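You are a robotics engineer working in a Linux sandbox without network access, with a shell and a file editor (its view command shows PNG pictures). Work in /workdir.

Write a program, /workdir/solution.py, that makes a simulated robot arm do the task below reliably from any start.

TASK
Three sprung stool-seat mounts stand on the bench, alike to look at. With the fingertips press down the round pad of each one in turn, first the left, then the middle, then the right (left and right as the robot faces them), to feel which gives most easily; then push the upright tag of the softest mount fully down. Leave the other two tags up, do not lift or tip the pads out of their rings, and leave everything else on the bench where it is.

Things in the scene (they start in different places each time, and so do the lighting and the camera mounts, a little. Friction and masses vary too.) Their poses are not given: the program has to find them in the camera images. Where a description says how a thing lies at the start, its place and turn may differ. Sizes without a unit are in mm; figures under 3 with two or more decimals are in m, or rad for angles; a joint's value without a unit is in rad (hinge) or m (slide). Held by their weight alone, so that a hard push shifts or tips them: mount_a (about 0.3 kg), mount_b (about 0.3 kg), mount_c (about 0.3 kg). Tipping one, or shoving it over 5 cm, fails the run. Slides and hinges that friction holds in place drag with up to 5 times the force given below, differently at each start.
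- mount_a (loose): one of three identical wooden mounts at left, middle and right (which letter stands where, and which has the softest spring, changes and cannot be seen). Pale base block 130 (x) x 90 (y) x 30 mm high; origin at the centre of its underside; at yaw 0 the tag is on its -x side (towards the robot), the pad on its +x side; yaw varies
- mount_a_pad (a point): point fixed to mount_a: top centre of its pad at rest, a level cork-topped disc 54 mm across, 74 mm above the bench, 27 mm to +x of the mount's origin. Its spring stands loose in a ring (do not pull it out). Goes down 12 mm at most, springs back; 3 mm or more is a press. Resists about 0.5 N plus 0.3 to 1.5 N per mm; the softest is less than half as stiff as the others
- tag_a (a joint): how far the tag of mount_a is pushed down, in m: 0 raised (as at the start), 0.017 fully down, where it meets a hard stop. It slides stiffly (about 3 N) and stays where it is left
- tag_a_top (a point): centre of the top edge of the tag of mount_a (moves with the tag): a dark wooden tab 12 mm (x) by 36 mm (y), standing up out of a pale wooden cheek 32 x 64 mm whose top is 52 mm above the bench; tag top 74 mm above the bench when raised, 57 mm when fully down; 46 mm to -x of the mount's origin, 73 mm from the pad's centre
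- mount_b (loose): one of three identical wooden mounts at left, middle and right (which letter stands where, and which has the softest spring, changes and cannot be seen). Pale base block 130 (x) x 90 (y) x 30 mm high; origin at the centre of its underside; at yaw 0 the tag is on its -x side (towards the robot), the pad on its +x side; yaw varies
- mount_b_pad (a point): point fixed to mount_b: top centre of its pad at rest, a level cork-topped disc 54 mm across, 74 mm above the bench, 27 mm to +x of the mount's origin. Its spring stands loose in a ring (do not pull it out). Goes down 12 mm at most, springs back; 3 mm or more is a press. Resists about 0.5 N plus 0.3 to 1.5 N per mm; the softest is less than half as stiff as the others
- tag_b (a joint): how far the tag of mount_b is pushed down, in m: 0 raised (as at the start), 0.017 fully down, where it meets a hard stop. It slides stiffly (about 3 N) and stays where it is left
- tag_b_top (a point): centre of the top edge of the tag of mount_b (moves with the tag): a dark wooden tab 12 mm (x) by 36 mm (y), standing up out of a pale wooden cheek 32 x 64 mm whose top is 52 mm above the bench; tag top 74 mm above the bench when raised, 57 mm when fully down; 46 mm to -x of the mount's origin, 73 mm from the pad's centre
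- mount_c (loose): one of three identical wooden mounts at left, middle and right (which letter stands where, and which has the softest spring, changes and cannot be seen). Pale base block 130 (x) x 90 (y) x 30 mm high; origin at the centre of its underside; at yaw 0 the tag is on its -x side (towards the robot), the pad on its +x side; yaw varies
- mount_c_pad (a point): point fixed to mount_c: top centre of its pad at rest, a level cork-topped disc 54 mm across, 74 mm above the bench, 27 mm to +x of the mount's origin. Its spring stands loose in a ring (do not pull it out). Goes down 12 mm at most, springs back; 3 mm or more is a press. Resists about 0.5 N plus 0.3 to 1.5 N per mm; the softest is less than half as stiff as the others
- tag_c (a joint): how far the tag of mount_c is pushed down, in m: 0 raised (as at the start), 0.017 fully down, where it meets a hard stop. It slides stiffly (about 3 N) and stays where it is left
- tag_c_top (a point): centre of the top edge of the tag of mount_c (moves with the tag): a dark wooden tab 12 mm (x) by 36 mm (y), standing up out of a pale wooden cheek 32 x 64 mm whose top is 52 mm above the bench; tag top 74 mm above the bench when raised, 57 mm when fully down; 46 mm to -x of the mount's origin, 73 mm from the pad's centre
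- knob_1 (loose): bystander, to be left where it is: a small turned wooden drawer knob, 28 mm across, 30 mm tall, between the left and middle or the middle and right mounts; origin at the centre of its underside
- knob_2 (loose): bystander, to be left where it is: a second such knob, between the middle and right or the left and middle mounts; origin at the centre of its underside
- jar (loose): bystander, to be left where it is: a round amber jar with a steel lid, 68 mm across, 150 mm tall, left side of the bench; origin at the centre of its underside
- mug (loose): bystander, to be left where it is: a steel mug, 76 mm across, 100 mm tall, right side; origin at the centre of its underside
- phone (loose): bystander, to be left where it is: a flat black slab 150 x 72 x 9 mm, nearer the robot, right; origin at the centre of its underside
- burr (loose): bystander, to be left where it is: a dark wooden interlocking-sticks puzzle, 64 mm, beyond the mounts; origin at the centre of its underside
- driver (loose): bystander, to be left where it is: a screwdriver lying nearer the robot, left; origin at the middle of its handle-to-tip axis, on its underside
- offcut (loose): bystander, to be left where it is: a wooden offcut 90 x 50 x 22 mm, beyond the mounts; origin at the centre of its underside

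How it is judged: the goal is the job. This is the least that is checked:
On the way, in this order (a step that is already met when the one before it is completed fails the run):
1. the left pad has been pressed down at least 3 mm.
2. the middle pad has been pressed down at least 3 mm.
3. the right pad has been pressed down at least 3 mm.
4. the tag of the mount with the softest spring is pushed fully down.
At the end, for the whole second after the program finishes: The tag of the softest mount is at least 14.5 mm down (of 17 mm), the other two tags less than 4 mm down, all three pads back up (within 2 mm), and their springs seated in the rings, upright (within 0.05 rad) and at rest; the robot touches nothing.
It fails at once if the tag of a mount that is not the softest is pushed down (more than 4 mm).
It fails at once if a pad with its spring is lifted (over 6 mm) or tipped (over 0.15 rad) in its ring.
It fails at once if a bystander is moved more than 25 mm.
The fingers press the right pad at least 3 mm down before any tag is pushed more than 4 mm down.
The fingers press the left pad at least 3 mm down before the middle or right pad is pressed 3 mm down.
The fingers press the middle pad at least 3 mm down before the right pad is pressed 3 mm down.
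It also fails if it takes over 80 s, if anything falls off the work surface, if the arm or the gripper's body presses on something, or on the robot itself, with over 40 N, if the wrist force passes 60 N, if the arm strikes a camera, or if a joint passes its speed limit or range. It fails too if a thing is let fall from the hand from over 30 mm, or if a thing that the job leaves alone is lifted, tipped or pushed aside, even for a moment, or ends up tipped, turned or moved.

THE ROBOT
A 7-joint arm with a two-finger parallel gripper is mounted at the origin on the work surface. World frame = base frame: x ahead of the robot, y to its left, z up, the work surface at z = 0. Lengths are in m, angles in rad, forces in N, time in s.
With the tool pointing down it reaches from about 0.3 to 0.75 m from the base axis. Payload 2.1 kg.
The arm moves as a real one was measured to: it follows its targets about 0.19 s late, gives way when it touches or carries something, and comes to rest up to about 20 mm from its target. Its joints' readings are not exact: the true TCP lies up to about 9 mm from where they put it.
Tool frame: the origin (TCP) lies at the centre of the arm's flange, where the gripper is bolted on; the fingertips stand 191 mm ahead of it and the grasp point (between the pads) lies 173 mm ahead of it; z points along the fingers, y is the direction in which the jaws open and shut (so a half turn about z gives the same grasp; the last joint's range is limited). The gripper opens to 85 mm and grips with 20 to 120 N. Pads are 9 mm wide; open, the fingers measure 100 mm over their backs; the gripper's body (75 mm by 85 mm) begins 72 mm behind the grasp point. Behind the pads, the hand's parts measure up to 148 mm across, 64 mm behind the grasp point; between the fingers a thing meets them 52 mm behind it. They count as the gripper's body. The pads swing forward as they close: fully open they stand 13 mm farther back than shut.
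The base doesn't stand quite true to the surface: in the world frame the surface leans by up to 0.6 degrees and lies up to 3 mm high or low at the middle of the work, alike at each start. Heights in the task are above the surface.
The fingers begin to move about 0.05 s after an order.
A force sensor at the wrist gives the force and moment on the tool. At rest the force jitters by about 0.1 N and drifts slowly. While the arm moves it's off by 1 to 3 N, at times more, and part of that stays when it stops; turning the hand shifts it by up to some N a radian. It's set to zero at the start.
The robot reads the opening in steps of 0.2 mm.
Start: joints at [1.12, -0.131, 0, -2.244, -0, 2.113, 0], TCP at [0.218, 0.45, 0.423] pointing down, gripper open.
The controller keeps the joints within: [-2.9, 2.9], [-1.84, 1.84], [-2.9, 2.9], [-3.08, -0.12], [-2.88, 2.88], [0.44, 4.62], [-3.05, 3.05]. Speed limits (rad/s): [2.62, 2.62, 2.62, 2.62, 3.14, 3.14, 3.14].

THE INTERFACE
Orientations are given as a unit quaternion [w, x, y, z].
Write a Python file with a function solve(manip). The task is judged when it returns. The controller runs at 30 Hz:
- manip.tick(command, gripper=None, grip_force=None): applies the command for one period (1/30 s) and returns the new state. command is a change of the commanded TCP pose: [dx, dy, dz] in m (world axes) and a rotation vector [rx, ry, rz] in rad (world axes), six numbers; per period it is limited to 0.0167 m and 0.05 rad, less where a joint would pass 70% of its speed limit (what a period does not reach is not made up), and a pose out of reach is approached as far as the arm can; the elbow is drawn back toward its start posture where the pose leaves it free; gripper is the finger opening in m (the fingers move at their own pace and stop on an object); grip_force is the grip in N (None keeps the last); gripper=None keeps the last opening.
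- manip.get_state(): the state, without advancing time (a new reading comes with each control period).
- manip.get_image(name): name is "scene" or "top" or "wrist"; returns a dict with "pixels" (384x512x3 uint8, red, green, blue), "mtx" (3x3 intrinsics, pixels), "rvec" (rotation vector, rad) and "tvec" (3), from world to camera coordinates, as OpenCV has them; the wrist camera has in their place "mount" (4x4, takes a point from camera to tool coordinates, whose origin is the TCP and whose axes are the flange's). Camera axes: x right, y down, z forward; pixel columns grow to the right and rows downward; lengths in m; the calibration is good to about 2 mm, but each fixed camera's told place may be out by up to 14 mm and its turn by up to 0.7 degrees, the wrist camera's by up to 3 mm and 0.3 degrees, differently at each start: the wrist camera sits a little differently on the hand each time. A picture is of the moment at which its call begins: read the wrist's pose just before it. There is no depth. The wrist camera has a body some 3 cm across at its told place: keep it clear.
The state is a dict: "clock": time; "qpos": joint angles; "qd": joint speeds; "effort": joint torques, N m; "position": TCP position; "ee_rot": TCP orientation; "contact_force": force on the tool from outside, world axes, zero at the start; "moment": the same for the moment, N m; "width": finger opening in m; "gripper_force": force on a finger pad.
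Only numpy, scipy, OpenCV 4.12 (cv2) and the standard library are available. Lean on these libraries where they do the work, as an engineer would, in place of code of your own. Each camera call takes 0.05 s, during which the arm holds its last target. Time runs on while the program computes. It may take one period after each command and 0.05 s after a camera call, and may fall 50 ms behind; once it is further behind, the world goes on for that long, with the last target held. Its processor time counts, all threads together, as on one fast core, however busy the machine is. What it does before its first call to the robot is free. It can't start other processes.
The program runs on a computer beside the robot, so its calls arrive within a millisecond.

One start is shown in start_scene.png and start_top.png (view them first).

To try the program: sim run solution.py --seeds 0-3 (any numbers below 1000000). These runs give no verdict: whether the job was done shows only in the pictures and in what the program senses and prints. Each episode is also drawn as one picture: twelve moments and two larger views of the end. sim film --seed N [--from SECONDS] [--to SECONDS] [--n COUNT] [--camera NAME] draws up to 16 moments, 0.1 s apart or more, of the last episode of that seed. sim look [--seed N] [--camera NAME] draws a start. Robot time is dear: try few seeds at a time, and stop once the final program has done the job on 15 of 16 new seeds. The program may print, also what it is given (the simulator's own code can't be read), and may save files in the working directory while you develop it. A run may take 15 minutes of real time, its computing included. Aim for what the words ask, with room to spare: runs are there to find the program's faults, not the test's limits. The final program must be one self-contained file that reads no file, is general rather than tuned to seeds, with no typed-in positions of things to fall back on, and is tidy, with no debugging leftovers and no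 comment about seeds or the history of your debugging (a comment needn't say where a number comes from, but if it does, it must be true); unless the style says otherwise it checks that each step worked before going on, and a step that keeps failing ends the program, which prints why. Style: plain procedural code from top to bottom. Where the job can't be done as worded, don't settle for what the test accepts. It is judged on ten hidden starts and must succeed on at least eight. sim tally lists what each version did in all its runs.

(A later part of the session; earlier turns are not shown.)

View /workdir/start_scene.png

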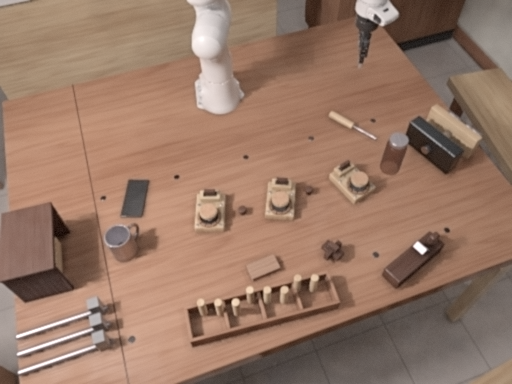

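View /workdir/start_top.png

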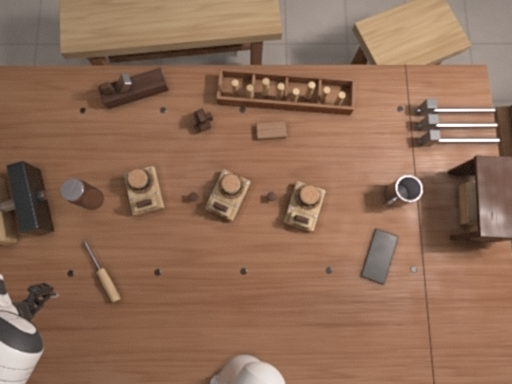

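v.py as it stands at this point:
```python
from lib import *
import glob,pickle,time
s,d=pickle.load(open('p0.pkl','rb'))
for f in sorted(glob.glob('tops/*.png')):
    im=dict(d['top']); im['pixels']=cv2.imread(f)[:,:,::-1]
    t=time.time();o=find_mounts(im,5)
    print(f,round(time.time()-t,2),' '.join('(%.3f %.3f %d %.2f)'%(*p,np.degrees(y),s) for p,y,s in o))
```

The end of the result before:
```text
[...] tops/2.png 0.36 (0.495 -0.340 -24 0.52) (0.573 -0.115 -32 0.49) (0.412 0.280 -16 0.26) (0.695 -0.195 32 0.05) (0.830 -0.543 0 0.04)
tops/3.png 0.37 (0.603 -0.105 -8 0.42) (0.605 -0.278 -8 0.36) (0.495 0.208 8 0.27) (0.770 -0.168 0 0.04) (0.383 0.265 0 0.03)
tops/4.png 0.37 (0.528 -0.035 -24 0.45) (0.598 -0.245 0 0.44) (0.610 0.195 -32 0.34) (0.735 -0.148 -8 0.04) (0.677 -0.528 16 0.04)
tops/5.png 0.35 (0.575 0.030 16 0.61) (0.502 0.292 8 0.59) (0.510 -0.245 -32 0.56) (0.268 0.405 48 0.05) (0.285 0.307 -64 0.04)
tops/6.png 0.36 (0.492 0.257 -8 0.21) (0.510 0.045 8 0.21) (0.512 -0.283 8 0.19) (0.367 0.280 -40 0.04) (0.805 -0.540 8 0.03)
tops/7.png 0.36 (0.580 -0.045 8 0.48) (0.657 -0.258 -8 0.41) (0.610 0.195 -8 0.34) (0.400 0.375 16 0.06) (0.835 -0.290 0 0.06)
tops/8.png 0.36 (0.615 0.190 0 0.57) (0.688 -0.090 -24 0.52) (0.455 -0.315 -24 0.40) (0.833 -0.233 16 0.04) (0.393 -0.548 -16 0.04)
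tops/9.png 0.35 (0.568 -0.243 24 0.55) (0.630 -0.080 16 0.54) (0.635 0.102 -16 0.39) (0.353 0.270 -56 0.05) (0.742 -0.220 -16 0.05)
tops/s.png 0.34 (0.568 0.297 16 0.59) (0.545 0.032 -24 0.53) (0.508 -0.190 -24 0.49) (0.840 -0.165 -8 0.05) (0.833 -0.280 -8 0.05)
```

```bash
cd /workdir; cat > body.py <<'E'
import pickle
LOG=[];IMS=[];CMD=np.zeros(3);PH=['']
DOWN=Rotation.from_euler('x',np.pi)
def rot(s): return Rotation.from_quat(np.roll(s['ee_rot'],-1))
def tip(s): return s['position']+rot(s).apply([0,0,TIP])
def tick(m,d,r=(0,0,0)):
    CMD[:]+=d
    s=m.tick(np.r_[d,r],gripper=0.0,grip_force=40); LOG.append((PH[0],CMD.copy(),s)); return s
def move(m,goal,speed=0.25):
    s=m.get_state()
    d=np.array(goal)+[0,0,TIP]-s['position']; r=(DOWN*rot(s).inv()).as_rotvec()
    n=int(30*max(0.4,np.linalg.norm(d)/speed+0.3,np.linalg.norm(r)/0.6))
    for w in np.diff((1-np.cos(np.linspace(0,np.pi,n+1)))/2): tick(m,d*w,r*w)
    for _ in range(15): s=tick(m,np.zeros(3))
    print('move err',(tip(s)-goal)*1e3,(DOWN*rot(s).inv()).as_rotvec(),s['contact_force'])
def snap(m,name):
    s=m.get_state(); im=m.get_image('wrist'); IMS.append((name,s,im)); return s,im
def wristP(s,im):
    T=np.eye(4);T[:3,:3]=rot(s).as_matrix();T[:3,3]=s['position']
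    return im['mtx']@np.linalg.inv(T@im['mount'])[:3]
def solve(m):
    np.set_printoptions(precision=3,suppress=True)
    top=m.get_image('top'); ms=sorted(find_mounts(top),key=lambda a:-a[0][1]); print(ms)
    for k,(p,yaw,_) in enumerate(ms):
        PH[0]=f'go{k}'
        move(m,[*p,0.19]);snap(m,f'high{k}'); move(m,[*p,0.16])
        s,im=snap(m,f'hover{k}')
        grey=np.log(im['pixels'][:,:,:2].mean(2,dtype=np.float32)+5)
        view=plan_view(cv2.GaussianBlur(grey,(0,0),1),wristP(s,im),p-0.06,(120,120),0.001,TOP_Z)
        gx,gy=np.gradient(cv2.GaussianBlur(view,(0,0),1)); mag=np.sqrt(gx**2+gy**2+0.03**2); gx/=mag; gy/=mag
        x,y=np.mgrid[-32:33,-32:33]
        sc=outline_match(gx,gy,np.clip(27.5-np.hypot(x,y),0,1))
        q=p-0.06+0.001*np.array(np.unravel_index(sc.argmax(),sc.shape)); print('pad',q,sc.max())
        move(m,[*q,0.11]); move(m,[*q,0.095]); move(m,[*q,0.095]); snap(m,f'low{k}')
        PH[0]=f'down{k}'
        f0=m.get_state()['contact_force'][2]
        v=[0.006,0.012,0.009][k]
        for i in range(400):
            s=tick(m,np.array([0,0,-v/30]))
            if s['contact_force'][2]-f0>20 or tip(s)[2]<0.05: break
        PH[0]=f'hold{k}'
        for _ in range(20): tick(m,np.zeros(3))
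        snap(m,f'press{k}')
        PH[0]=f'up{k}'
        for i in range(400):
            s=tick(m,np.array([0,0,0.015/30]))
            if tip(s)[2]>0.09: break
        PH[0]=f'out{k}'
        move(m,[*q,0.19])
    pickle.dump((LOG,IMS,top),open('p1.pkl','wb'))
E
cat lib.py body.py > probe1.py; sim run probe1.py --seeds 2
```

```text
seed 2: ran (61.91 s, 0.36 s of it while the program computed)
  peaks (forces smoothed over 0.04 s; joint_speed as a share of its limit): {'wrist_N': 21.98, 'joint_speed': 0.21}
  printed:
    [(array([0.44, 0.3 ]), np.float64(-0.2792526803190927), np.float32(0.27012706)), (array([ 0.575, -0.118]), np.float64(-0.5585053606381855), np.float32(0.4744969)), (array([ 0.478, -0.343]), np.float64(-0.5585053606381855), np.float32(0.5140198))]
    move err [-6.211 -4.828 -2.111] [ 0.004 -0.007 -0.022] [-1.364 -0.786 -0.057]
    move err [ 2.924 -0.156 -1.481] [ 0.01   0.001 -0.001] [-1.407 -1.1    0.38 ]
    pad [0.436 0.299] 0.71593285
    move err [2.987 0.799 0.016] [0.006 0.002 0.003] [-1.435 -0.996  0.401]
    move err [0.075 0.406 3.72 ] [-0.001  0.002  0.007] [-1.54  -0.955  0.158]
    move err [-0.249  0.647  0.966] [-0.002 -0.     0.007] [-1.393 -1.028  0.182]
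    move err [-1.305  3.443 10.153] [-0.014 -0.004  0.005] [-1.351 -0.784  0.071]
    move err [-2.751 -3.911 -1.772] [0.03  0.005 0.013] [-1.571 -1.01   0.238]
    move err [-6.322  0.051  0.565] [-0.001 -0.029  0.003] [-1.218 -0.911  0.031]
    pad [ 0.568 -0.123] 0.805435
    move err [ 4.818 -1.505 -1.278] [ 0.001 -0.005 -0.001] [-1.351 -1.08   0.096]
    move err [0.877 1.011 3.81 ] [-0.006  0.003 -0.   ] [-1.295 -1.032  0.174]
    move err [0.111 2.148 1.433] [-0.011  0.004  0.   ] [-1.594 -1.012  0.109]
    move err [ 0.56   1.643 10.298] [-0.01   0.005 -0.023] [-1.589 -1.014 -0.087]
    move err [-8.648  3.129 -0.217] [ 0.006 -0.023  0.034] [-1.525 -0.801  0.108]
    move err [-0.36  -4.425 -1.819] [ 0.01  -0.018 -0.001] [-1.555 -0.9   -0.001]
    pad [ 0.469 -0.349] 0.71636164
    move err [ 1.597 -2.319 -0.041] [ 0.002 -0.003 -0.003] [-1.495 -1.162  0.306]
    move err [0.128 0.029 3.938] [ 0.     0.002 -0.003] [-1.533 -0.967  0.011]
    move err [0.41  0.524 0.851] [-0.003  0.003 -0.002] [-1.64  -1.041  0.089]
    move err [ 2.87   3.378 10.42 ] [-0.014  0.015 -0.006] [-1.279 -0.828 -0.078]
seed 2 drawn, picture: /workdir/pics/film_2_2.png
1 run
```

```bash
cd /workdir; cat > plot.py <<'E'
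import cv2,numpy as np
def plot(series,title,w=600,h=400):
    im=np.full((h,w,3),255,np.uint8)
    X=np.concatenate([s[0] for s in series]);Y=np.concatenate([s[1] for s in series])
    x0,x1,y0,y1=X.min(),X.max(),Y.min(),Y.max()
    f=lambda x,y:np.int32(np.c_[45+(x-x0)/(x1-x0)*(w-55),h-25-(y-y0)/(y1-y0)*(h-50)])
    def ticks(a,b):
        st=min(s for s in [.01,.02,.05,.1,.2,.5,1,2,5,10,20,50,100] if (b-a)/s<13); return np.arange(np.ceil(a/st)*st,b,st)
    for t in ticks(x0,x1):
        p=f(np.array([t,t]),np.array([y0,y1]));cv2.polylines(im,[p],0,(220,)*3);cv2.putText(im,'%g'%round(t,3),(p[0,0]-8,h-8),0,.4,0)
    for t in ticks(y0,y1):
        p=f(np.array([x0,x1]),np.array([t,t]));cv2.polylines(im,[p],0,(220,)*3);cv2.putText(im,'%g'%round(t,3),(2,p[0,1]),0,.4,0)
    for s,c in zip(series,[(0,0,255),(0,160,0),(255,0,0),(0,0,0),(255,0,255),(0,160,255)]*9): cv2.polylines(im,[f(*s)],0,c,1,cv2.LINE_AA)
    cv2.putText(im,title,(50,15),0,.5,0);return im
E
cat > a.py <<'E'
from probe1 import *
from plot import plot
LOG,IMS,top=pickle.load(open('p1.pkl','rb'))
ims=[i[2]['pixels'][:,:,::-1] for i in IMS]
cv2.imwrite('m.png',np.vstack([np.hstack(ims[4*k:4*k+4]) for k in range(3)]))
rows=[]
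for k in range(3):
    L=[l for l in LOG if l[0] in (f'down{k}',f'hold{k}',f'up{k}')]
    t=np.array([l[2]['clock'] for l in L]);T=np.array([tip(l[2]) for l in L])*1e3;F=np.array([l[2]['contact_force'] for l in L]);C=np.array([l[1] for l in L])*1e3
    rows.append(np.hstack([plot([(T[:,2],F[:,i]) for i in range(3)],'F vs z'),plot([(t,T[:,i]-T[0,i]) for i in range(3)]+[(t,C[:,2]-C[0,2])],'tip'),plot([(t,F[:,i]) for i in range(3)],'F')]))
cv2.imwrite('z.png',np.vstack(rows))
E
python3 a.py
```

View /workdir/m.png

View /workdir/z.png

View /workdir/pics/film_2_2.png

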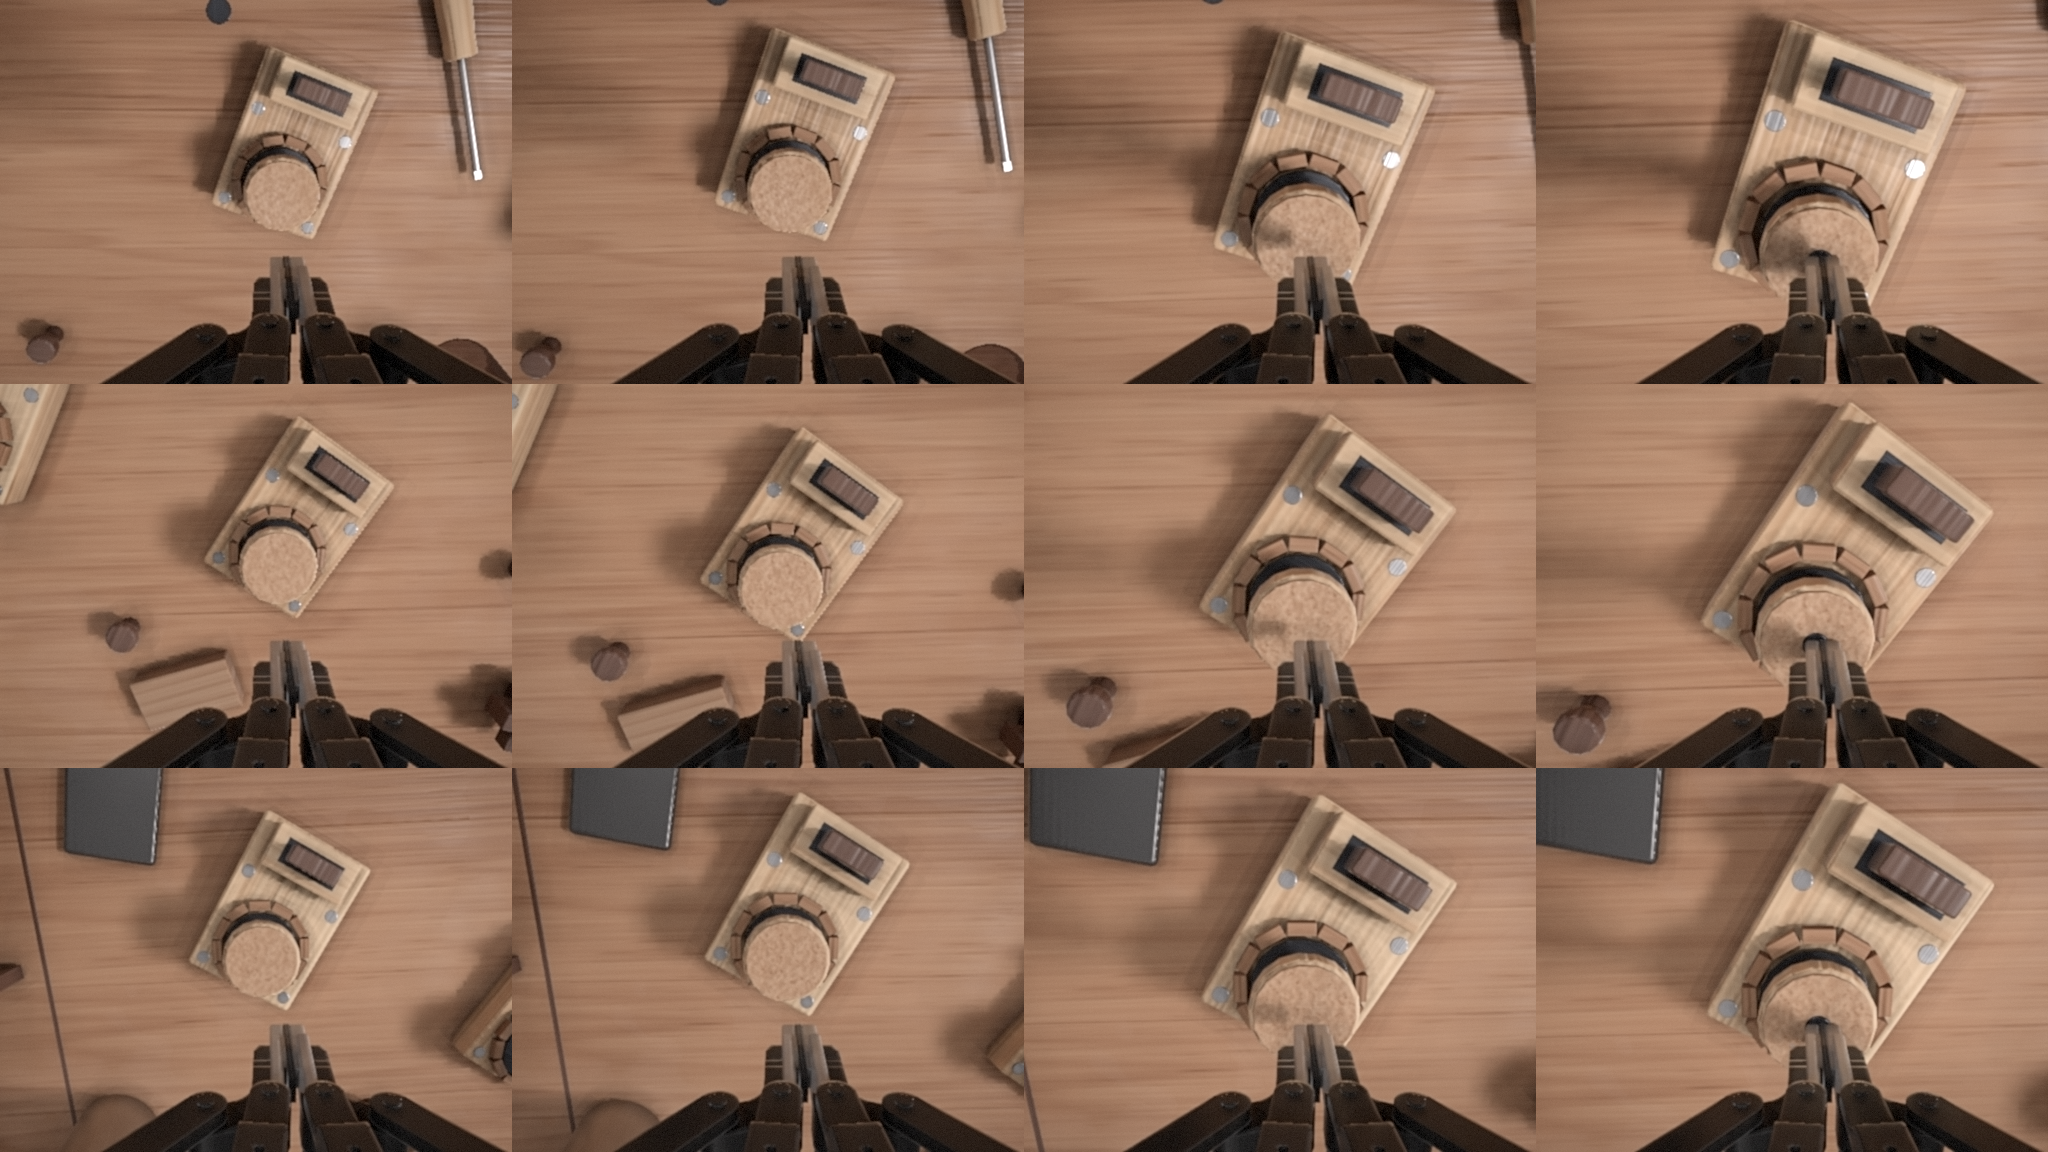

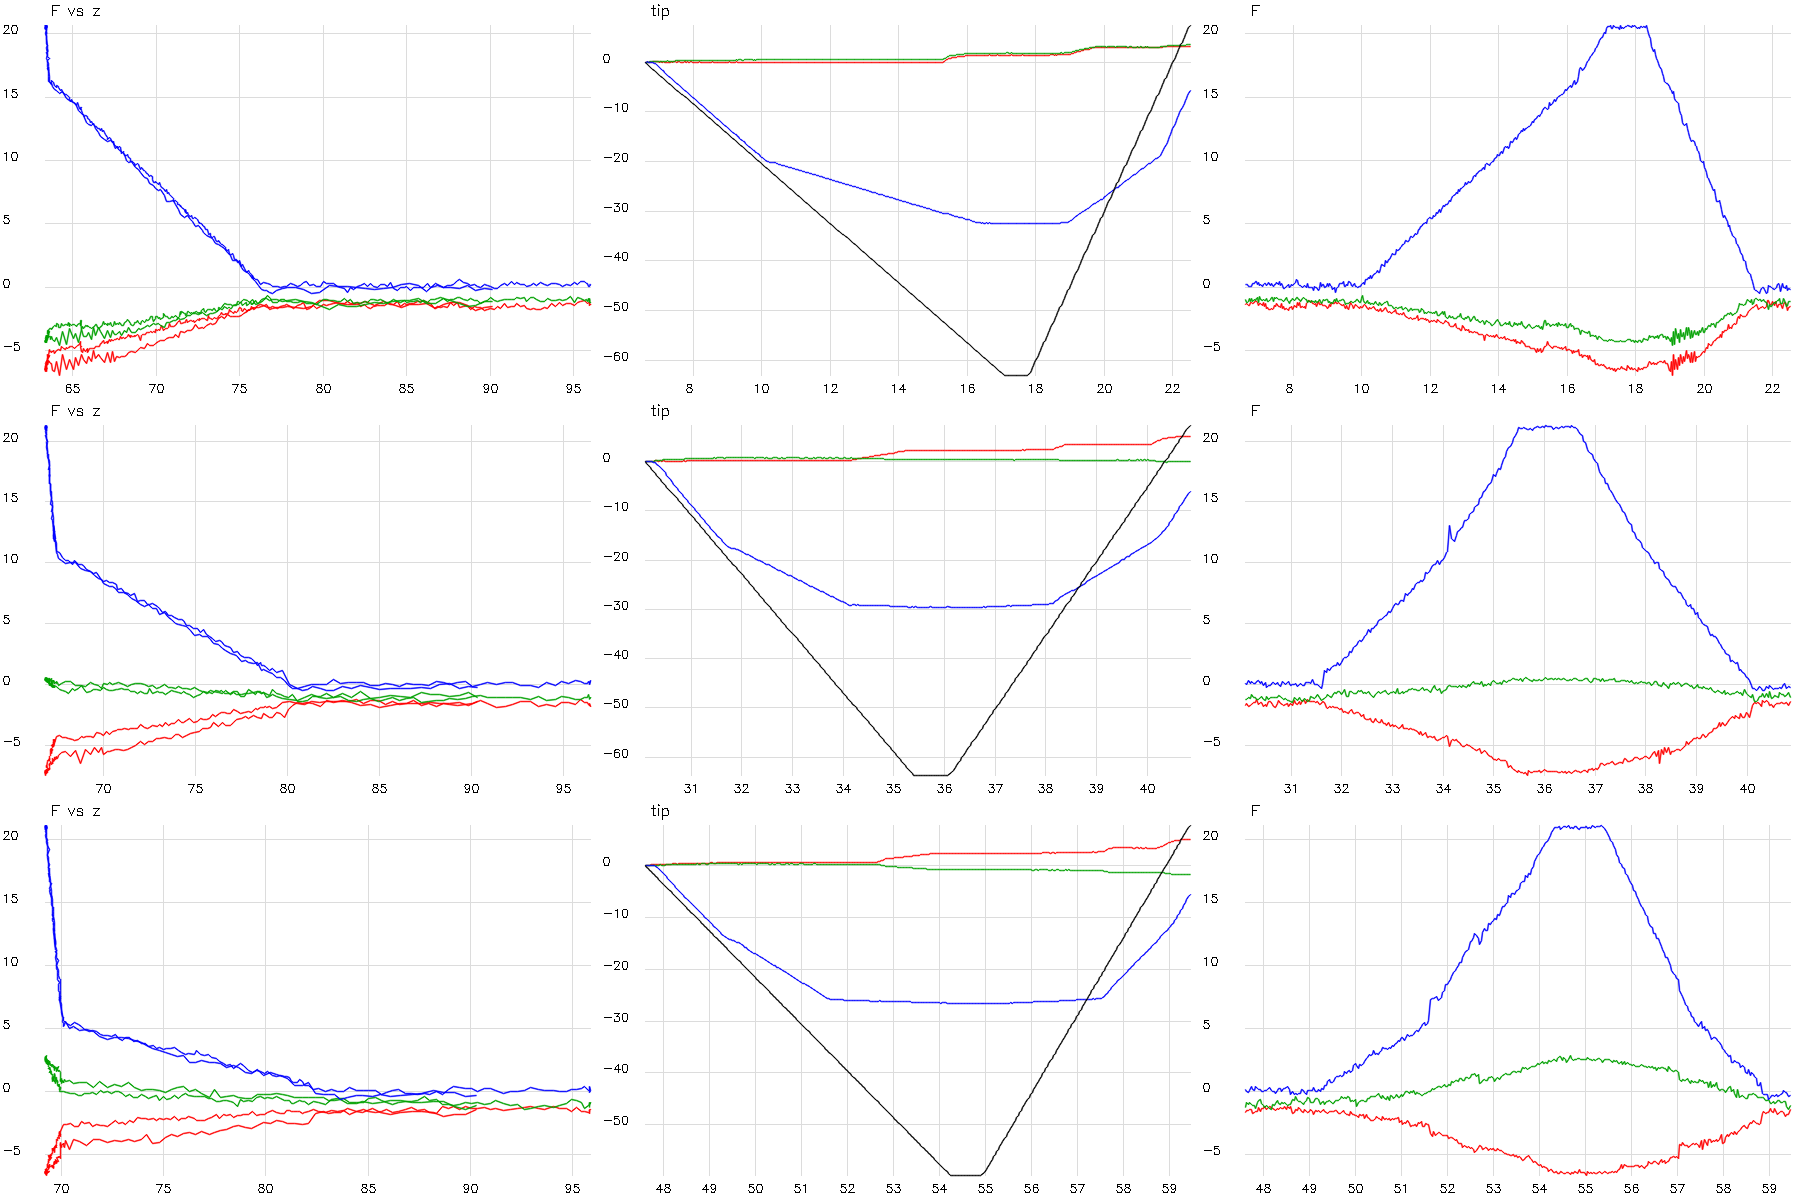

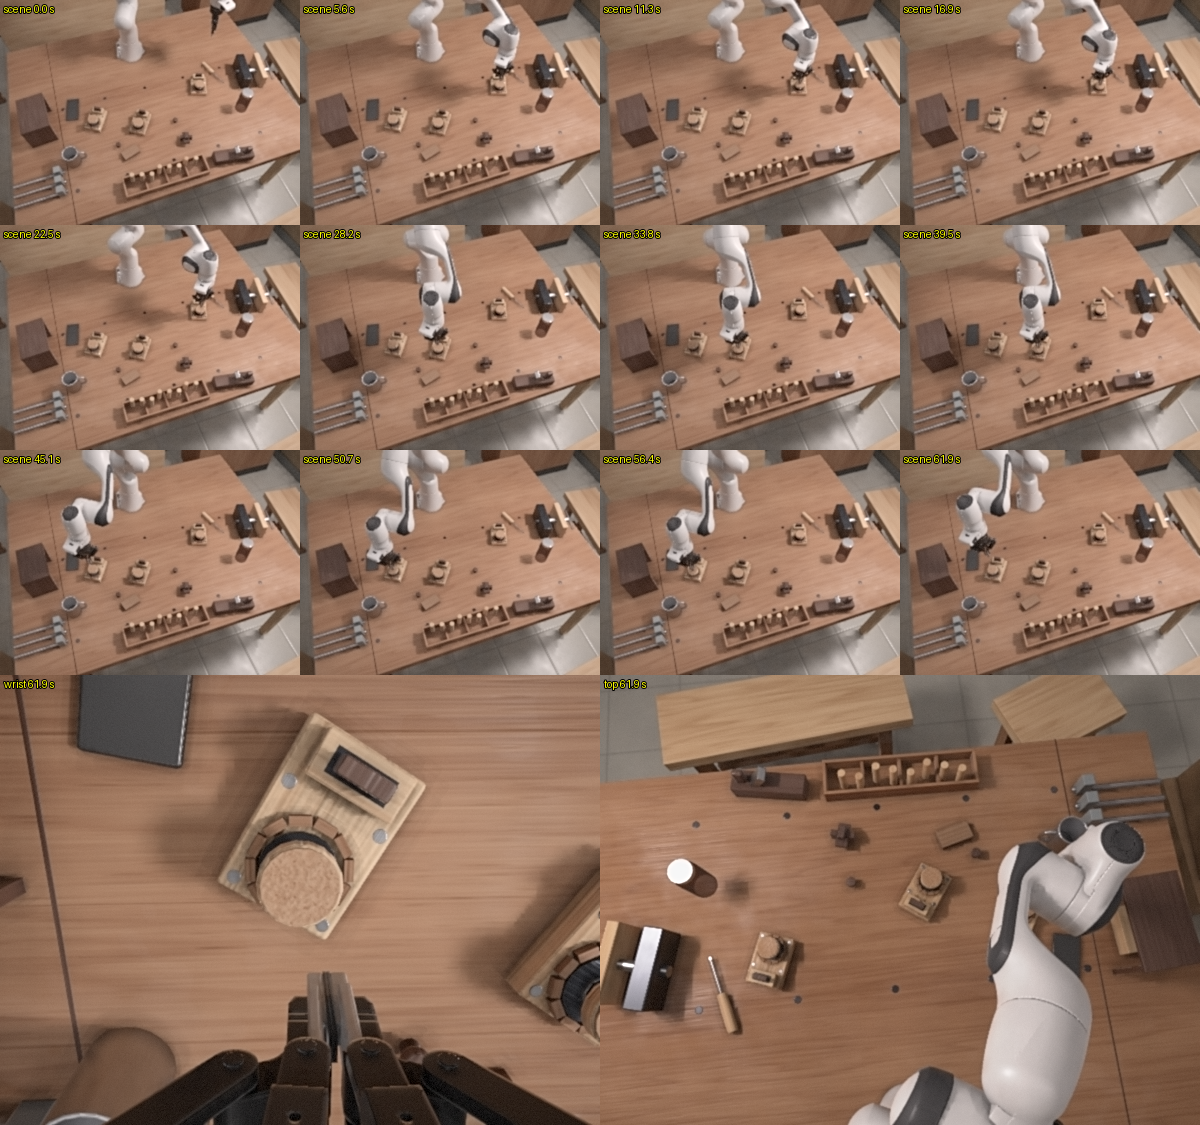

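```bash
cd /workdir; cat > solution.py <<'E'
"""Feel three sprung pads from left to right, then push down the softest mount's tag.

The top camera finds the mounts, the wrist camera places each pad and tag, and
the shut fingertips do the pressing. A spring's stiffness is the slope of wrist
force against fingertip depth, so steady offsets in either reading drop out.
Units are m, rad, N and s.
"""
import cv2
import numpy as np
from scipy.spatial.transform import Rotation
from scipy.stats import linregress

cv2.setNumThreads(1)

# The mounts
BASE_HALF = (0.065, 0.045)
BASE_Z = 0.030
TOP_Z = 0.074               # top of a pad at rest and of a raised tag
PAD_RADIUS = 0.027
PAD_TO_ORIGIN = 0.027
PAD_TO_TAG = 0.073
TAG_HALF = (0.006, 0.018)
TAG_TRAVEL = 0.017

# Motion; heights are those of the fingertips
DT = 1 / 30
FINGERTIPS = np.array([0.0, 0.0, 0.191])
TRAVEL_Z = 0.185            # above the jar, with a whole mount in the wrist view
APPROACH_Z = 0.100
TRAVEL_SPEED = 0.25
TURN_SPEED = 0.7
PRESS_SPEED = 0.012
RELEASE_SPEED = 0.020
SERVO_GAIN = 2.0            # 1/s
SIDE_YIELD = 0.004          # m/s per N of sideways force

# Pressing
TOUCH_FORCE = 1.2
PAD_STROKE = 0.006          # counted from where the force passes TOUCH_FORCE
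PAD_FORCE_LIMIT = 16.0
TAG_FORCE_LIMIT = 30.0
CLEARLY_SOFTER = 0.7        # largest trusted ratio of softest to next softest
ATTEMPTS = 3
NAMES = ("left", "middle", "right")


# ---------------------------------------------------------------- geometry

def tool_rotation(state):
    return Rotation.from_quat(np.roll(state["ee_rot"], -1))


def tip_position(state):
    return state["position"] + tool_rotation(state).apply(FINGERTIPS)


def heading(yaw):
    return np.array([np.cos(yaw), np.sin(yaw)])


def fixed_projection(image):
    return image["mtx"] @ np.c_[Rotation.from_rotvec(image["rvec"]).as_matrix(), image["tvec"]]


def wrist_projection(image, state):
    tool = np.eye(4)
    tool[:3] = np.c_[tool_rotation(state).as_matrix(), state["position"]]
    return image["mtx"] @ np.linalg.inv(tool @ image["mount"])[:3]


# ------------------------------------------------------------------ vision

def brightness_and_yellowness(image):
    """Logarithmic channels, in which contrast does not depend on the light level."""
    red, green, blue = cv2.split(np.log(image["pixels"].astype(np.float32) + 5))
    return (red + green) / 2, cv2.GaussianBlur(2 * green - red - blue, (0, 0), 1)


def plan_view(channel, projection, corner, shape, cell, z):
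    """Resample a picture onto the level plane at z: rows along x, columns along y."""
    plane = np.array([[0, cell, corner[0]], [cell, 0, corner[1]], [0, 0, z], [0, 0, 1]])
    return cv2.warpPerspective(channel, projection @ plane, shape[::-1],
                               flags=cv2.INTER_LINEAR | cv2.WARP_INVERSE_MAP,
                               borderMode=cv2.BORDER_REPLICATE)


def kernel_grid(reach, cell):
    n = int(np.ceil(reach / cell))
    return np.mgrid[-n:n + 1, -n:n + 1] * cell


def box_distance(half, yaw, behind, cell):
    """Kernel of the distance outside a turned rectangle lying `behind` its centre."""
    x, y = kernel_grid(behind + np.hypot(*half) + 0.02, cell)
    c, s = heading(yaw)
    return np.maximum(abs(c * x + s * y + behind) - half[0], abs(c * y - s * x) - half[1])


def contrast(view, light, dark, noise):
    """Map of how cleanly (0 to 1) the view is higher under mask `light` than under `dark`."""
    light, dark = np.float32(light / light.sum()), np.float32(dark / dark.sum())
    both = (light + dark) / 2
    variance = cv2.filter2D(view ** 2, -1, both) - cv2.filter2D(view, -1, both) ** 2
    step = cv2.filter2D(view, -1, (light - dark) / 2)
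    return np.maximum(step, 0) / np.sqrt(np.maximum(variance, 0) + noise ** 2)


def pad_score(view, cell):
    """Map of how well (0 to 1) the edges around each point outline a bright pad."""
    gx, gy = np.gradient(view)
    size = np.sqrt(gx ** 2 + gy ** 2 + (20 * cell) ** 2)
    radius = np.hypot(*kernel_grid(PAD_RADIUS + 3 * cell, cell))
    disc = np.float32(np.clip((PAD_RADIUS - radius) / cell + 0.5, 0, 1))
    kx, ky = np.gradient(cv2.GaussianBlur(disc, (0, 0), 0.6))
    match = cv2.filter2D(gx / size, -1, kx) + cv2.filter2D(gy / size, -1, ky)
    return np.maximum(match, 0) / np.hypot(kx, ky).sum()


def tag_score(view, cell, yaw, behind):
    """Map of how well (0 to 1) a dark tag in its pale cheek fits `behind` each point."""
    outside = box_distance(TAG_HALF, yaw, behind, cell)
    return contrast(view, (outside > 0.002) & (outside < 0.009), outside < 0.001, 0.05)


def base_score(view, cell, yaw):
    """Map of how well (0 to 1) a yellowish base block fits under a pad at each point."""
    outside = box_distance(BASE_HALF, yaw, PAD_TO_ORIGIN, cell)
    return contrast(view, (outside > -0.012) & (outside < 0),
                    (outside > 0.002) & (outside < 0.014), 0.01)


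def peak(scores):
    return np.unravel_index(np.argmax(scores), scores.shape)


def mounts_in_fixed_view(image):
    """Rough (pad xy, yaw) of up to three mounts, from left to right."""
    corner, shape, cell = np.array([0.25, -0.55]), (240, 440), 0.0025
    projection = fixed_projection(image)
    brightness, yellowness = brightness_and_yellowness(image)
    tops = plan_view(brightness, projection, corner, shape, cell, TOP_Z)
    bases = plan_view(yellowness, projection, corner, shape, cell, BASE_Z)
    yaws = np.radians(np.arange(-64, 65, 8))
    scores = pad_score(tops, cell) * np.array([
        cv2.dilate(tag_score(tops, cell, yaw, PAD_TO_TAG), None)
        * cv2.dilate(base_score(bases, cell, yaw), None) for yaw in yaws])
    rows, columns = np.indices(shape)
    mounts = []
    while len(mounts) < 3 and scores.max() > 0.07:
        k, i, j = peak(scores)
        mounts.append((corner + cell * np.array([i, j]), yaws[k]))
        scores[:, np.hypot(rows - i, columns - j) * cell < 2 * BASE_HALF[1]] = 0
    return sorted(mounts, key=lambda mount: -mount[0][1])


def mount_in_wrist_view(image, state, rough_pad, rough_yaw):
    """(pad xy, tag xy, yaw) of the mount near a rough pose, or None if it is not seen."""
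    corner, shape, cell = rough_pad - 0.14, (280, 280), 0.001
    brightness, _ = brightness_and_yellowness(image)
    view = plan_view(cv2.GaussianBlur(brightness, (0, 0), 1.2), wrist_projection(image, state),
                     corner, shape, cell, TOP_Z)
    points = corner + cell * np.dstack(np.indices(shape))

    pads = pad_score(view, cell) * (np.linalg.norm(points - rough_pad, axis=2) < 0.045)
    pad = points[peak(pads)]
    in_range = abs(np.linalg.norm(points - pad, axis=2) - PAD_TO_TAG) < 0.010
    tags = in_range * np.max([tag_score(view, cell, rough_yaw + turn, 0)
                              for turn in np.radians(np.arange(-15, 16, 3))], axis=0)
    tag = points[peak(tags)]
    if pads.max() < 0.4 or tags.max() < 0.6:
        return None

    # The camera looks straight down on the tag, so an error in height hardly shifts it.
    yaw = np.arctan2(pad[1] - tag[1], pad[0] - tag[0])
    return tag + PAD_TO_TAG * heading(yaw), tag, yaw


# ------------------------------------------------------------------ motion

def step(manip, shift=(0, 0, 0), turn=(0, 0, 0)):
    """One period: shift the shut fingertips and turn the hand about them."""
    lever = tool_rotation(manip.get_state()).apply(FINGERTIPS)
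    return manip.tick(np.r_[shift - np.cross(turn, lever), turn], gripper=0.0, grip_force=40)


def pose_error(state, goal, yaw):
    """The shift and turn that bring the fingertips to goal, pointing down at this yaw."""
    down = Rotation.from_euler("xz", [np.pi, yaw])
    return goal - tip_position(state), (down * tool_rotation(state).inv()).as_rotvec()


def glide(manip, shift, turn):
    """Make a smooth relative move and wait for the arm to catch up."""
    duration = 0.3 + max(np.linalg.norm(shift) / TRAVEL_SPEED, np.linalg.norm(turn) / TURN_SPEED)
    progress = (1 - np.cos(np.linspace(0, np.pi, int(duration / DT) + 1))) / 2
    for share in np.r_[np.diff(progress), np.zeros(8)]:
        step(manip, share * shift, share * turn)


def move_to(manip, xy, z, yaw, tolerance):
    """Glide to a pose, then servo away what the compliant arm is left short of it."""
    goal = np.r_[xy, z]
    glide(manip, *pose_error(manip.get_state(), goal, yaw))
    for _ in range(45):
        shift, turn = pose_error(manip.get_state(), goal, yaw)
        if np.linalg.norm(shift) < tolerance and np.linalg.norm(turn) < 0.02:
            break
        step(manip, SERVO_GAIN * DT * shift, SERVO_GAIN * DT * turn)
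    if np.linalg.norm(shift) > 4 * tolerance:
        raise RuntimeError(f"the arm stays {1000 * np.linalg.norm(shift):.0f} mm "
                           f"from its goal {goal.round(3)}")


def rise(manip):
    height = tip_position(manip.get_state())[2]
    glide(manip, np.array([0, 0, max(TRAVEL_Z - height, 0)]), np.zeros(3))


def resting_force(manip):
    """Hold still for a moment and return the mean force reading."""
    return np.mean([step(manip)["contact_force"] for _ in range(6)], axis=0)


def vertical_step(manip, xy, zero, speed):
    """One period of a press or release; returns (fingertip height, upward force).

    In the air the fingertips are steered to xy. Under load the arm tends to
    swing outward, so in contact they yield to sideways force instead.
    """
    state = manip.get_state()
    force = state["contact_force"] - zero
    sideways = SERVO_GAIN * (xy - tip_position(state)[:2])
    if force[2] > TOUCH_FORCE:
        sideways = SIDE_YIELD * force[:2]
    state = step(manip, DT * np.r_[sideways, speed])
    return tip_position(state)[2], state["contact_force"][2] - zero[2]


def press(manip, xy, yaw, force_limit, lowest, finished):
    """Press down at xy until finished(trace) or a limit, ease off and rise again.

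    Returns the traces of the way down and the way up, as rows of (height, force).
    """
    move_to(manip, xy, APPROACH_Z, yaw, 0.002)
    zero = resting_force(manip)
    down, up = [], []
    for _ in range(int(10 / DT)):
        height, force = vertical_step(manip, xy, zero, -PRESS_SPEED)
        down.append((height, force))
        if force > force_limit or height < lowest or finished(np.array(down)):
            break
    clear = down[touch_index(np.array(down))][0] + 0.003
    for _ in range(int(5 / DT)):
        height, force = vertical_step(manip, xy, zero, RELEASE_SPEED)
        up.append((height, force))
        if height > clear:
            break
    rise(manip)
    return np.array(down), np.array(up)


def touch_index(trace):
    """The last row of a downward trace in which the fingertips were still unloaded."""
    return np.flatnonzero(trace[:, 1] < TOUCH_FORCE).max(initial=0)


def pad_is_pressed(trace):
    return trace[touch_index(trace), 0] - trace[-1, 0] >= PAD_STROKE


def tag_is_on_stop(trace, raised_z):
    """Whether, at the depth of the tag's stop, force is building with no more travel."""
    recent = trace[-15:]
    return (abs(raised_z - recent[-1, 0] - TAG_TRAVEL) < 0.003
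            and np.ptp(recent[:, 0]) < 0.0005
            and recent[-1, 1] - recent[0, 1] > 2.0)


# ---------------------------------------------------------------- the task

def find_mounts(manip):
    for camera in ("top", "top", "scene"):
        mounts = mounts_in_fixed_view(manip.get_image(camera))
        if len(mounts) == 3:
            return mounts
    raise RuntimeError("the fixed cameras do not show three mounts")


def look_at_mount(manip, name, pad, yaw):
    """Hover over a mount's pad and return its (pad xy, tag xy, yaw)."""
    for _ in range(ATTEMPTS):
        move_to(manip, pad, TRAVEL_Z, yaw, 0.008)
        state = manip.get_state()
        if state["width"] > 0.003:
            raise RuntimeError("the fingers have not shut")
        seen = mount_in_wrist_view(manip.get_image("wrist"), state, pad, yaw)
        if seen is not None:
            return seen
    raise RuntimeError(f"the wrist camera does not show the {name} mount")


def feel_pad(manip, name, pad, yaw):
    """Press a pad and let it back up; returns its stiffness and its height at rest."""
    for _ in range(ATTEMPTS):
        down, up = press(manip, pad, yaw, PAD_FORCE_LIMIT, TOP_Z - 0.025, pad_is_pressed)
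        if not pad_is_pressed(down):
            print(f"{name} pad: the stroke was cut short")
            continue
        loaded = down[touch_index(down) + 1:]
        fit = linregress(loaded[:, 0], loaded[:, 1])
        stiffness = -fit.slope
        if fit.rvalue > -0.8 or not 150 < stiffness < 2200:
            print(f"{name} pad: the force did not rise like a spring's")
            continue
        if not np.any((up[:, 0] > loaded[:, 0].mean()) & (up[:, 1] > TOUCH_FORCE / 2)):
            print(f"{name} pad: it did not follow the fingertips back up")
            continue
        rest_z = (fit.intercept - PAD_PRELOAD) / stiffness
        print(f"{name} pad: pressed {1000 * (rest_z - up[:, 0].min()):.1f} mm, "
              f"{stiffness / 1000:.2f} N/mm")
        return stiffness, rest_z
    raise RuntimeError(f"the {name} pad could not be felt")


def push_tag(manip, name, pad, yaw, raised_z):
    for _ in range(ATTEMPTS):
        pad, tag, yaw = look_at_mount(manip, name, pad, yaw)
        move_to(manip, tag, APPROACH_Z + 0.025, yaw, 0.004)
        down, _ = press(manip, tag, yaw, TAG_FORCE_LIMIT, raised_z - TAG_TRAVEL - 0.004,
                        lambda trace: tag_is_on_stop(trace, raised_z))
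        print(f"{name} tag: pushed {1000 * (down[touch_index(down), 0] - down[-1, 0]):.1f} mm, "
              f"ending at {down[-1, 1]:.1f} N")
        if tag_is_on_stop(down, raised_z):
            return
    raise RuntimeError(f"the {name} tag was not felt to reach its stop")


def solve(manip):
    try:
        felt = []
        for name, (pad, yaw) in zip(NAMES, find_mounts(manip)):
            pad, _, yaw = look_at_mount(manip, name, pad, yaw)
            stiffness, rest_z = feel_pad(manip, name, pad, yaw)
            felt.append((stiffness, name, pad, yaw, rest_z))

        felt.sort()
        stiffness, name, pad, yaw, rest_z = felt[0]
        if stiffness > CLEARLY_SOFTER * felt[1][0]:
            raise RuntimeError("no pad is clearly the softest")

        push_tag(manip, name, pad, yaw, rest_z)
        print(f"Done: the {name} mount is the softest and its tag is on its stop.")
    except RuntimeError as reason:
        print(f"Stopped: {reason}.")
        rise(manip)
E
sed -i 's/^PAD_RADIUS = 0.027/PAD_RADIUS = 0.027\nPAD_PRELOAD = 0.5/' solution.py
cat > v.py <<'E'
import solution as S
from solution import *
import glob,pickle,time
np.set_printoptions(precision=4,suppress=True)
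op=S.peak
def pk(s): print('%.2f'%s.max(),end=' '); return op(s)
S.peak=pk
s,d=pickle.load(open('p0.pkl','rb'))
for f in sorted(glob.glob('tops/*.png')):
    im=dict(d['top']); im['pixels']=cv2.imread(f)[:,:,::-1]
    t=time.time();o=mounts_in_fixed_view(im)
    print(f,round(time.time()-t,2),' '.join('(%.3f %.3f %d)'%(*p,np.degrees(y)) for p,y in o))
print(mounts_in_fixed_view(d['top']));print(mounts_in_fixed_view(d['scene']))
LOG,IMS,top=pickle.load(open('p1.pkl','rb'))
ms=mounts_in_fixed_view(top);out=[];print()
for n,s,im in IMS:
    if n[0]=='h':
        t=time.time();r=mount_in_wrist_view(im,s,*ms[int(n[-1])]);print(n,r,time.time()-t)
    P=wrist_projection(im,s);a=cv2.resize(im['pixels'][:,:,::-1],None,fx=2,fy=2)
    pts=[np.r_[r[0],TOP_Z],np.r_[r[1],TOP_Z]]+[tip_position(s)+tool_rotation(s).apply([-.0045,y,0]) for y in (-.007,0,.007)]
    for p in pts:
        q=P@np.r_[p,1];cv2.circle(a,tuple(np.int32(q[:2]/q[2]*2+1).tolist()),2,(0,255,0),-1)
    out.append(a[:620,340:860])
cv2.imwrite('m.png',np.vstack([np.hstack(out[4*k:4*k+3]) for k in (0,2)]))
E
python3 v.py
```

View /workdir/m.png

```text
0.60 0.56 0.41 tops/1.png 0.48 (0.488 0.232 -16) (0.522 -0.042 24) (0.518 -0.312 -24)
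0.65 0.58 0.54 tops/10.png 0.47 (0.583 0.135 -16) (0.625 -0.123 8) (0.598 -0.315 -24)
0.42 0.40 0.32 tops/11.png 0.5 (0.542 0.165 -16) (0.565 -0.090 -16) (0.465 -0.295 -48)
0.50 0.46 0.25 tops/2.png 0.5 (0.412 0.280 -16) (0.573 -0.115 -32) (0.495 -0.340 -24)
0.40 0.34 0.26 tops/3.png 0.51 (0.495 0.208 8) (0.603 -0.105 0) (0.605 -0.278 -8)
0.44 0.43 0.31 tops/4.png 0.5 (0.610 0.195 -32) (0.528 -0.035 -24) (0.598 -0.245 0)
0.58 0.54 0.53 tops/5.png 0.52 (0.502 0.292 8) (0.575 0.030 16) (0.510 -0.245 -32)
0.20 0.19 0.18 tops/6.png 0.48 (0.492 0.257 -8) (0.510 0.045 8) (0.512 -0.285 0)
0.45 0.39 0.32 tops/7.png 0.49 (0.610 0.195 -8) (0.580 -0.045 8) (0.657 -0.258 -8)
0.56 0.49 0.39 tops/8.png 0.49 (0.615 0.190 0) (0.688 -0.090 -24) (0.455 -0.315 -24)
0.53 0.51 0.37 tops/9.png 0.48 (0.633 0.100 -16) (0.630 -0.080 16) (0.568 -0.243 24)
0.57 0.52 0.46 tops/s.png 0.48 (0.568 0.297 16) (0.545 0.032 -24) (0.508 -0.190 -24)
0.54 0.42 0.28 [(array([0.44  , 0.2175]), np.float64(-0.13962634015954636)), (array([ 0.5325, -0.075 ]), np.float64(0.0)), (array([ 0.54  , -0.2025]), np.float64(-0.13962634015954636))]
0.26 0.25 0.16 [(array([0.4175, 0.2325]), np.float64(0.0)), (array([ 0.5125, -0.07  ]), np.float64(0.0)), (array([ 0.5225, -0.1975]), np.float64(0.0))]
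0.49 0.45 0.26 
0.72 0.77 high0 (array([0.4368, 0.2987]), array([0.367, 0.32 ]), np.float64(-0.2954408371437202)) 0.09797954559326172
0.72 0.76 hover0 (array([0.4366, 0.2988]), array([0.367, 0.321]), np.float64(-0.30865086707686534)) 0.09847402572631836
0.86 0.71 high1 (array([ 0.5687, -0.1229]), array([ 0.506 , -0.0855]), np.float64(-0.5380442078256252)) 0.09824585914611816
0.82 0.72 hover1 (array([ 0.5687, -0.1229]), array([ 0.506 , -0.0855]), np.float64(-0.5380442078256252)) 0.0969839096069336
0.79 0.73 high2 (array([ 0.4682, -0.3493]), array([ 0.4035, -0.3155]), np.float64(-0.4819382519576267)) 0.10126090049743652
0.72 0.71 hover2 (array([ 0.469 , -0.3487]), array([ 0.4035, -0.3165]), np.float64(-0.4574748478960255)) 0.10019731521606445
```

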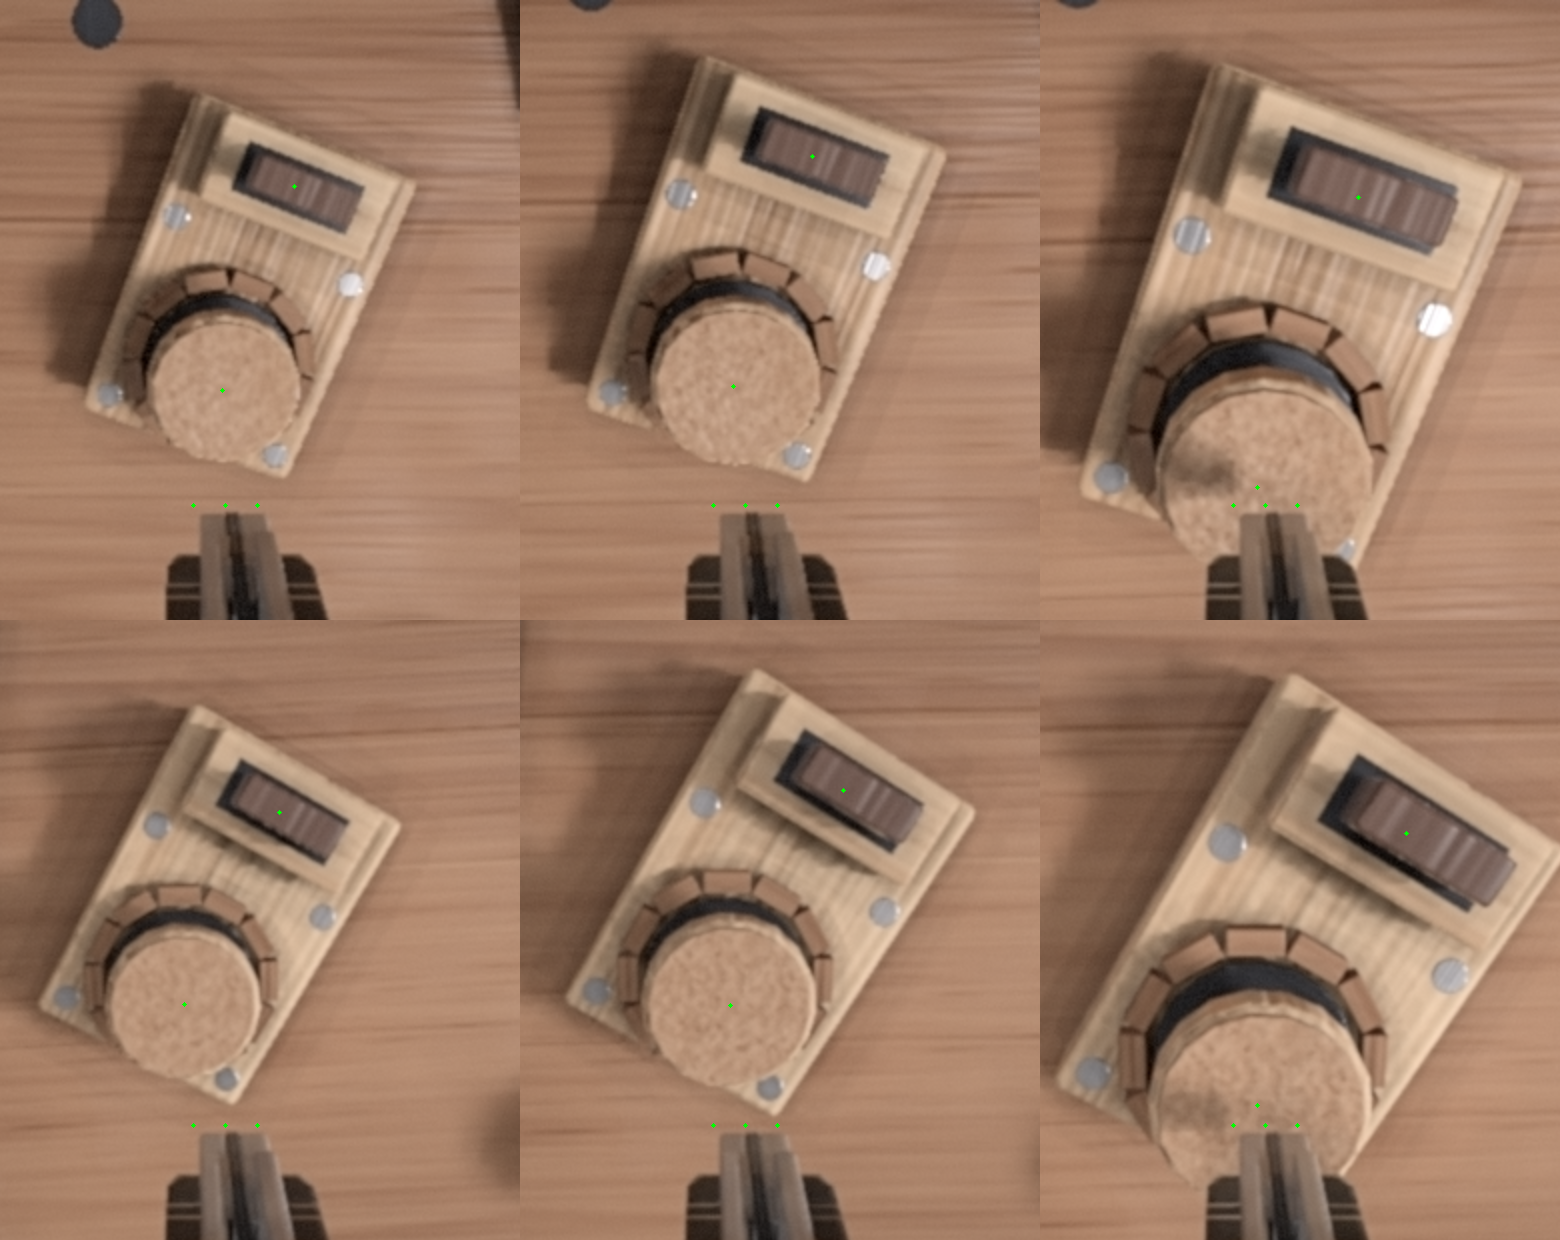

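```bash
cd /workdir; sed -i 's/tags.max() < 0.6/tags.max() < 0.45/' solution.py; grep -n "tags.max" solution.py
cat > wrap.py <<'E'

import pickle as _p, glob as _g
_solve,_press,_peak=solve,press,peak
_D=dict(log=[],press=[],ims=[],sc=[])
_step=step
def step(m,*a):
    s=_step(m,*a);_D['log'].append(s);return s
def peak(s):
    _D['sc'].append(round(float(s.max()),2));return _peak(s)
def press(m,xy,yaw,fl,lo,fin):
    def f(t):
        r=fin(t)
        if r:_D['ims'].append(m.get_image('wrist')['pixels'])
        return r
    n=len(_D['log']);r=_press(m,xy,yaw,fl,lo,f);_D['press'].append((xy,n,len(_D['log']),r));return r
def solve(m):
    _solve(m);print(_D['sc'])
    _p.dump(_D,open('d_%d.pkl'%abs(_D['press'][0][0][0]*1e5),'wb'))
E
cat solution.py wrap.py > dbg.py; sim run dbg.py --seeds 5-6; ls d_*
```

```text
171:    if pads.max() < 0.4 or tags.max() < 0.45:
seed 5: ran (49.18 s, 0.7 s of it while the program computed)
  peaks (forces smoothed over 0.04 s; joint_speed as a share of its limit): {'wrist_N': 16.47, 'joint_speed': 0.23}
  printed:
    left pad: pressed 7.2 mm, 0.87 N/mm
    middle pad: pressed 9.0 mm, 0.40 N/mm
    right pad: pressed 7.3 mm, 1.26 N/mm
    middle tag: pushed 17.8 mm, ending at 15.4 N
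    Done: the middle mount is the softest and its tag is on its stop.
    [0.59, 0.54, 0.5, 0.87, 0.79, 0.84, 0.79, 0.88, 0.71, 0.85, 0.79]
seed 6: ran (49.59 s, 0.64 s of it while the program computed)
  peaks (forces smoothed over 0.04 s; joint_speed as a share of its limit): {'wrist_N': 17.62, 'joint_speed': 0.33}
  printed:
    left pad: pressed 7.1 mm, 0.79 N/mm
    middle pad: pressed 8.9 mm, 0.42 N/mm
    right pad: pressed 7.5 mm, 1.22 N/mm
    middle tag: pushed 17.6 mm, ending at 16.7 N
    Done: the middle mount is the softest and its tag is on its stop.
    [0.2, 0.19, 0.18, 0.89, 0.68, 0.78, 0.67, 0.79, 0.7, 0.76, 0.68]
seed 5 drawn, picture: /workdir/pics/film_4_5.png
seed 6 drawn, picture: /workdir/pics/film_4_6.png
2 run
d_48882.pkl
d_51830.pkl
```

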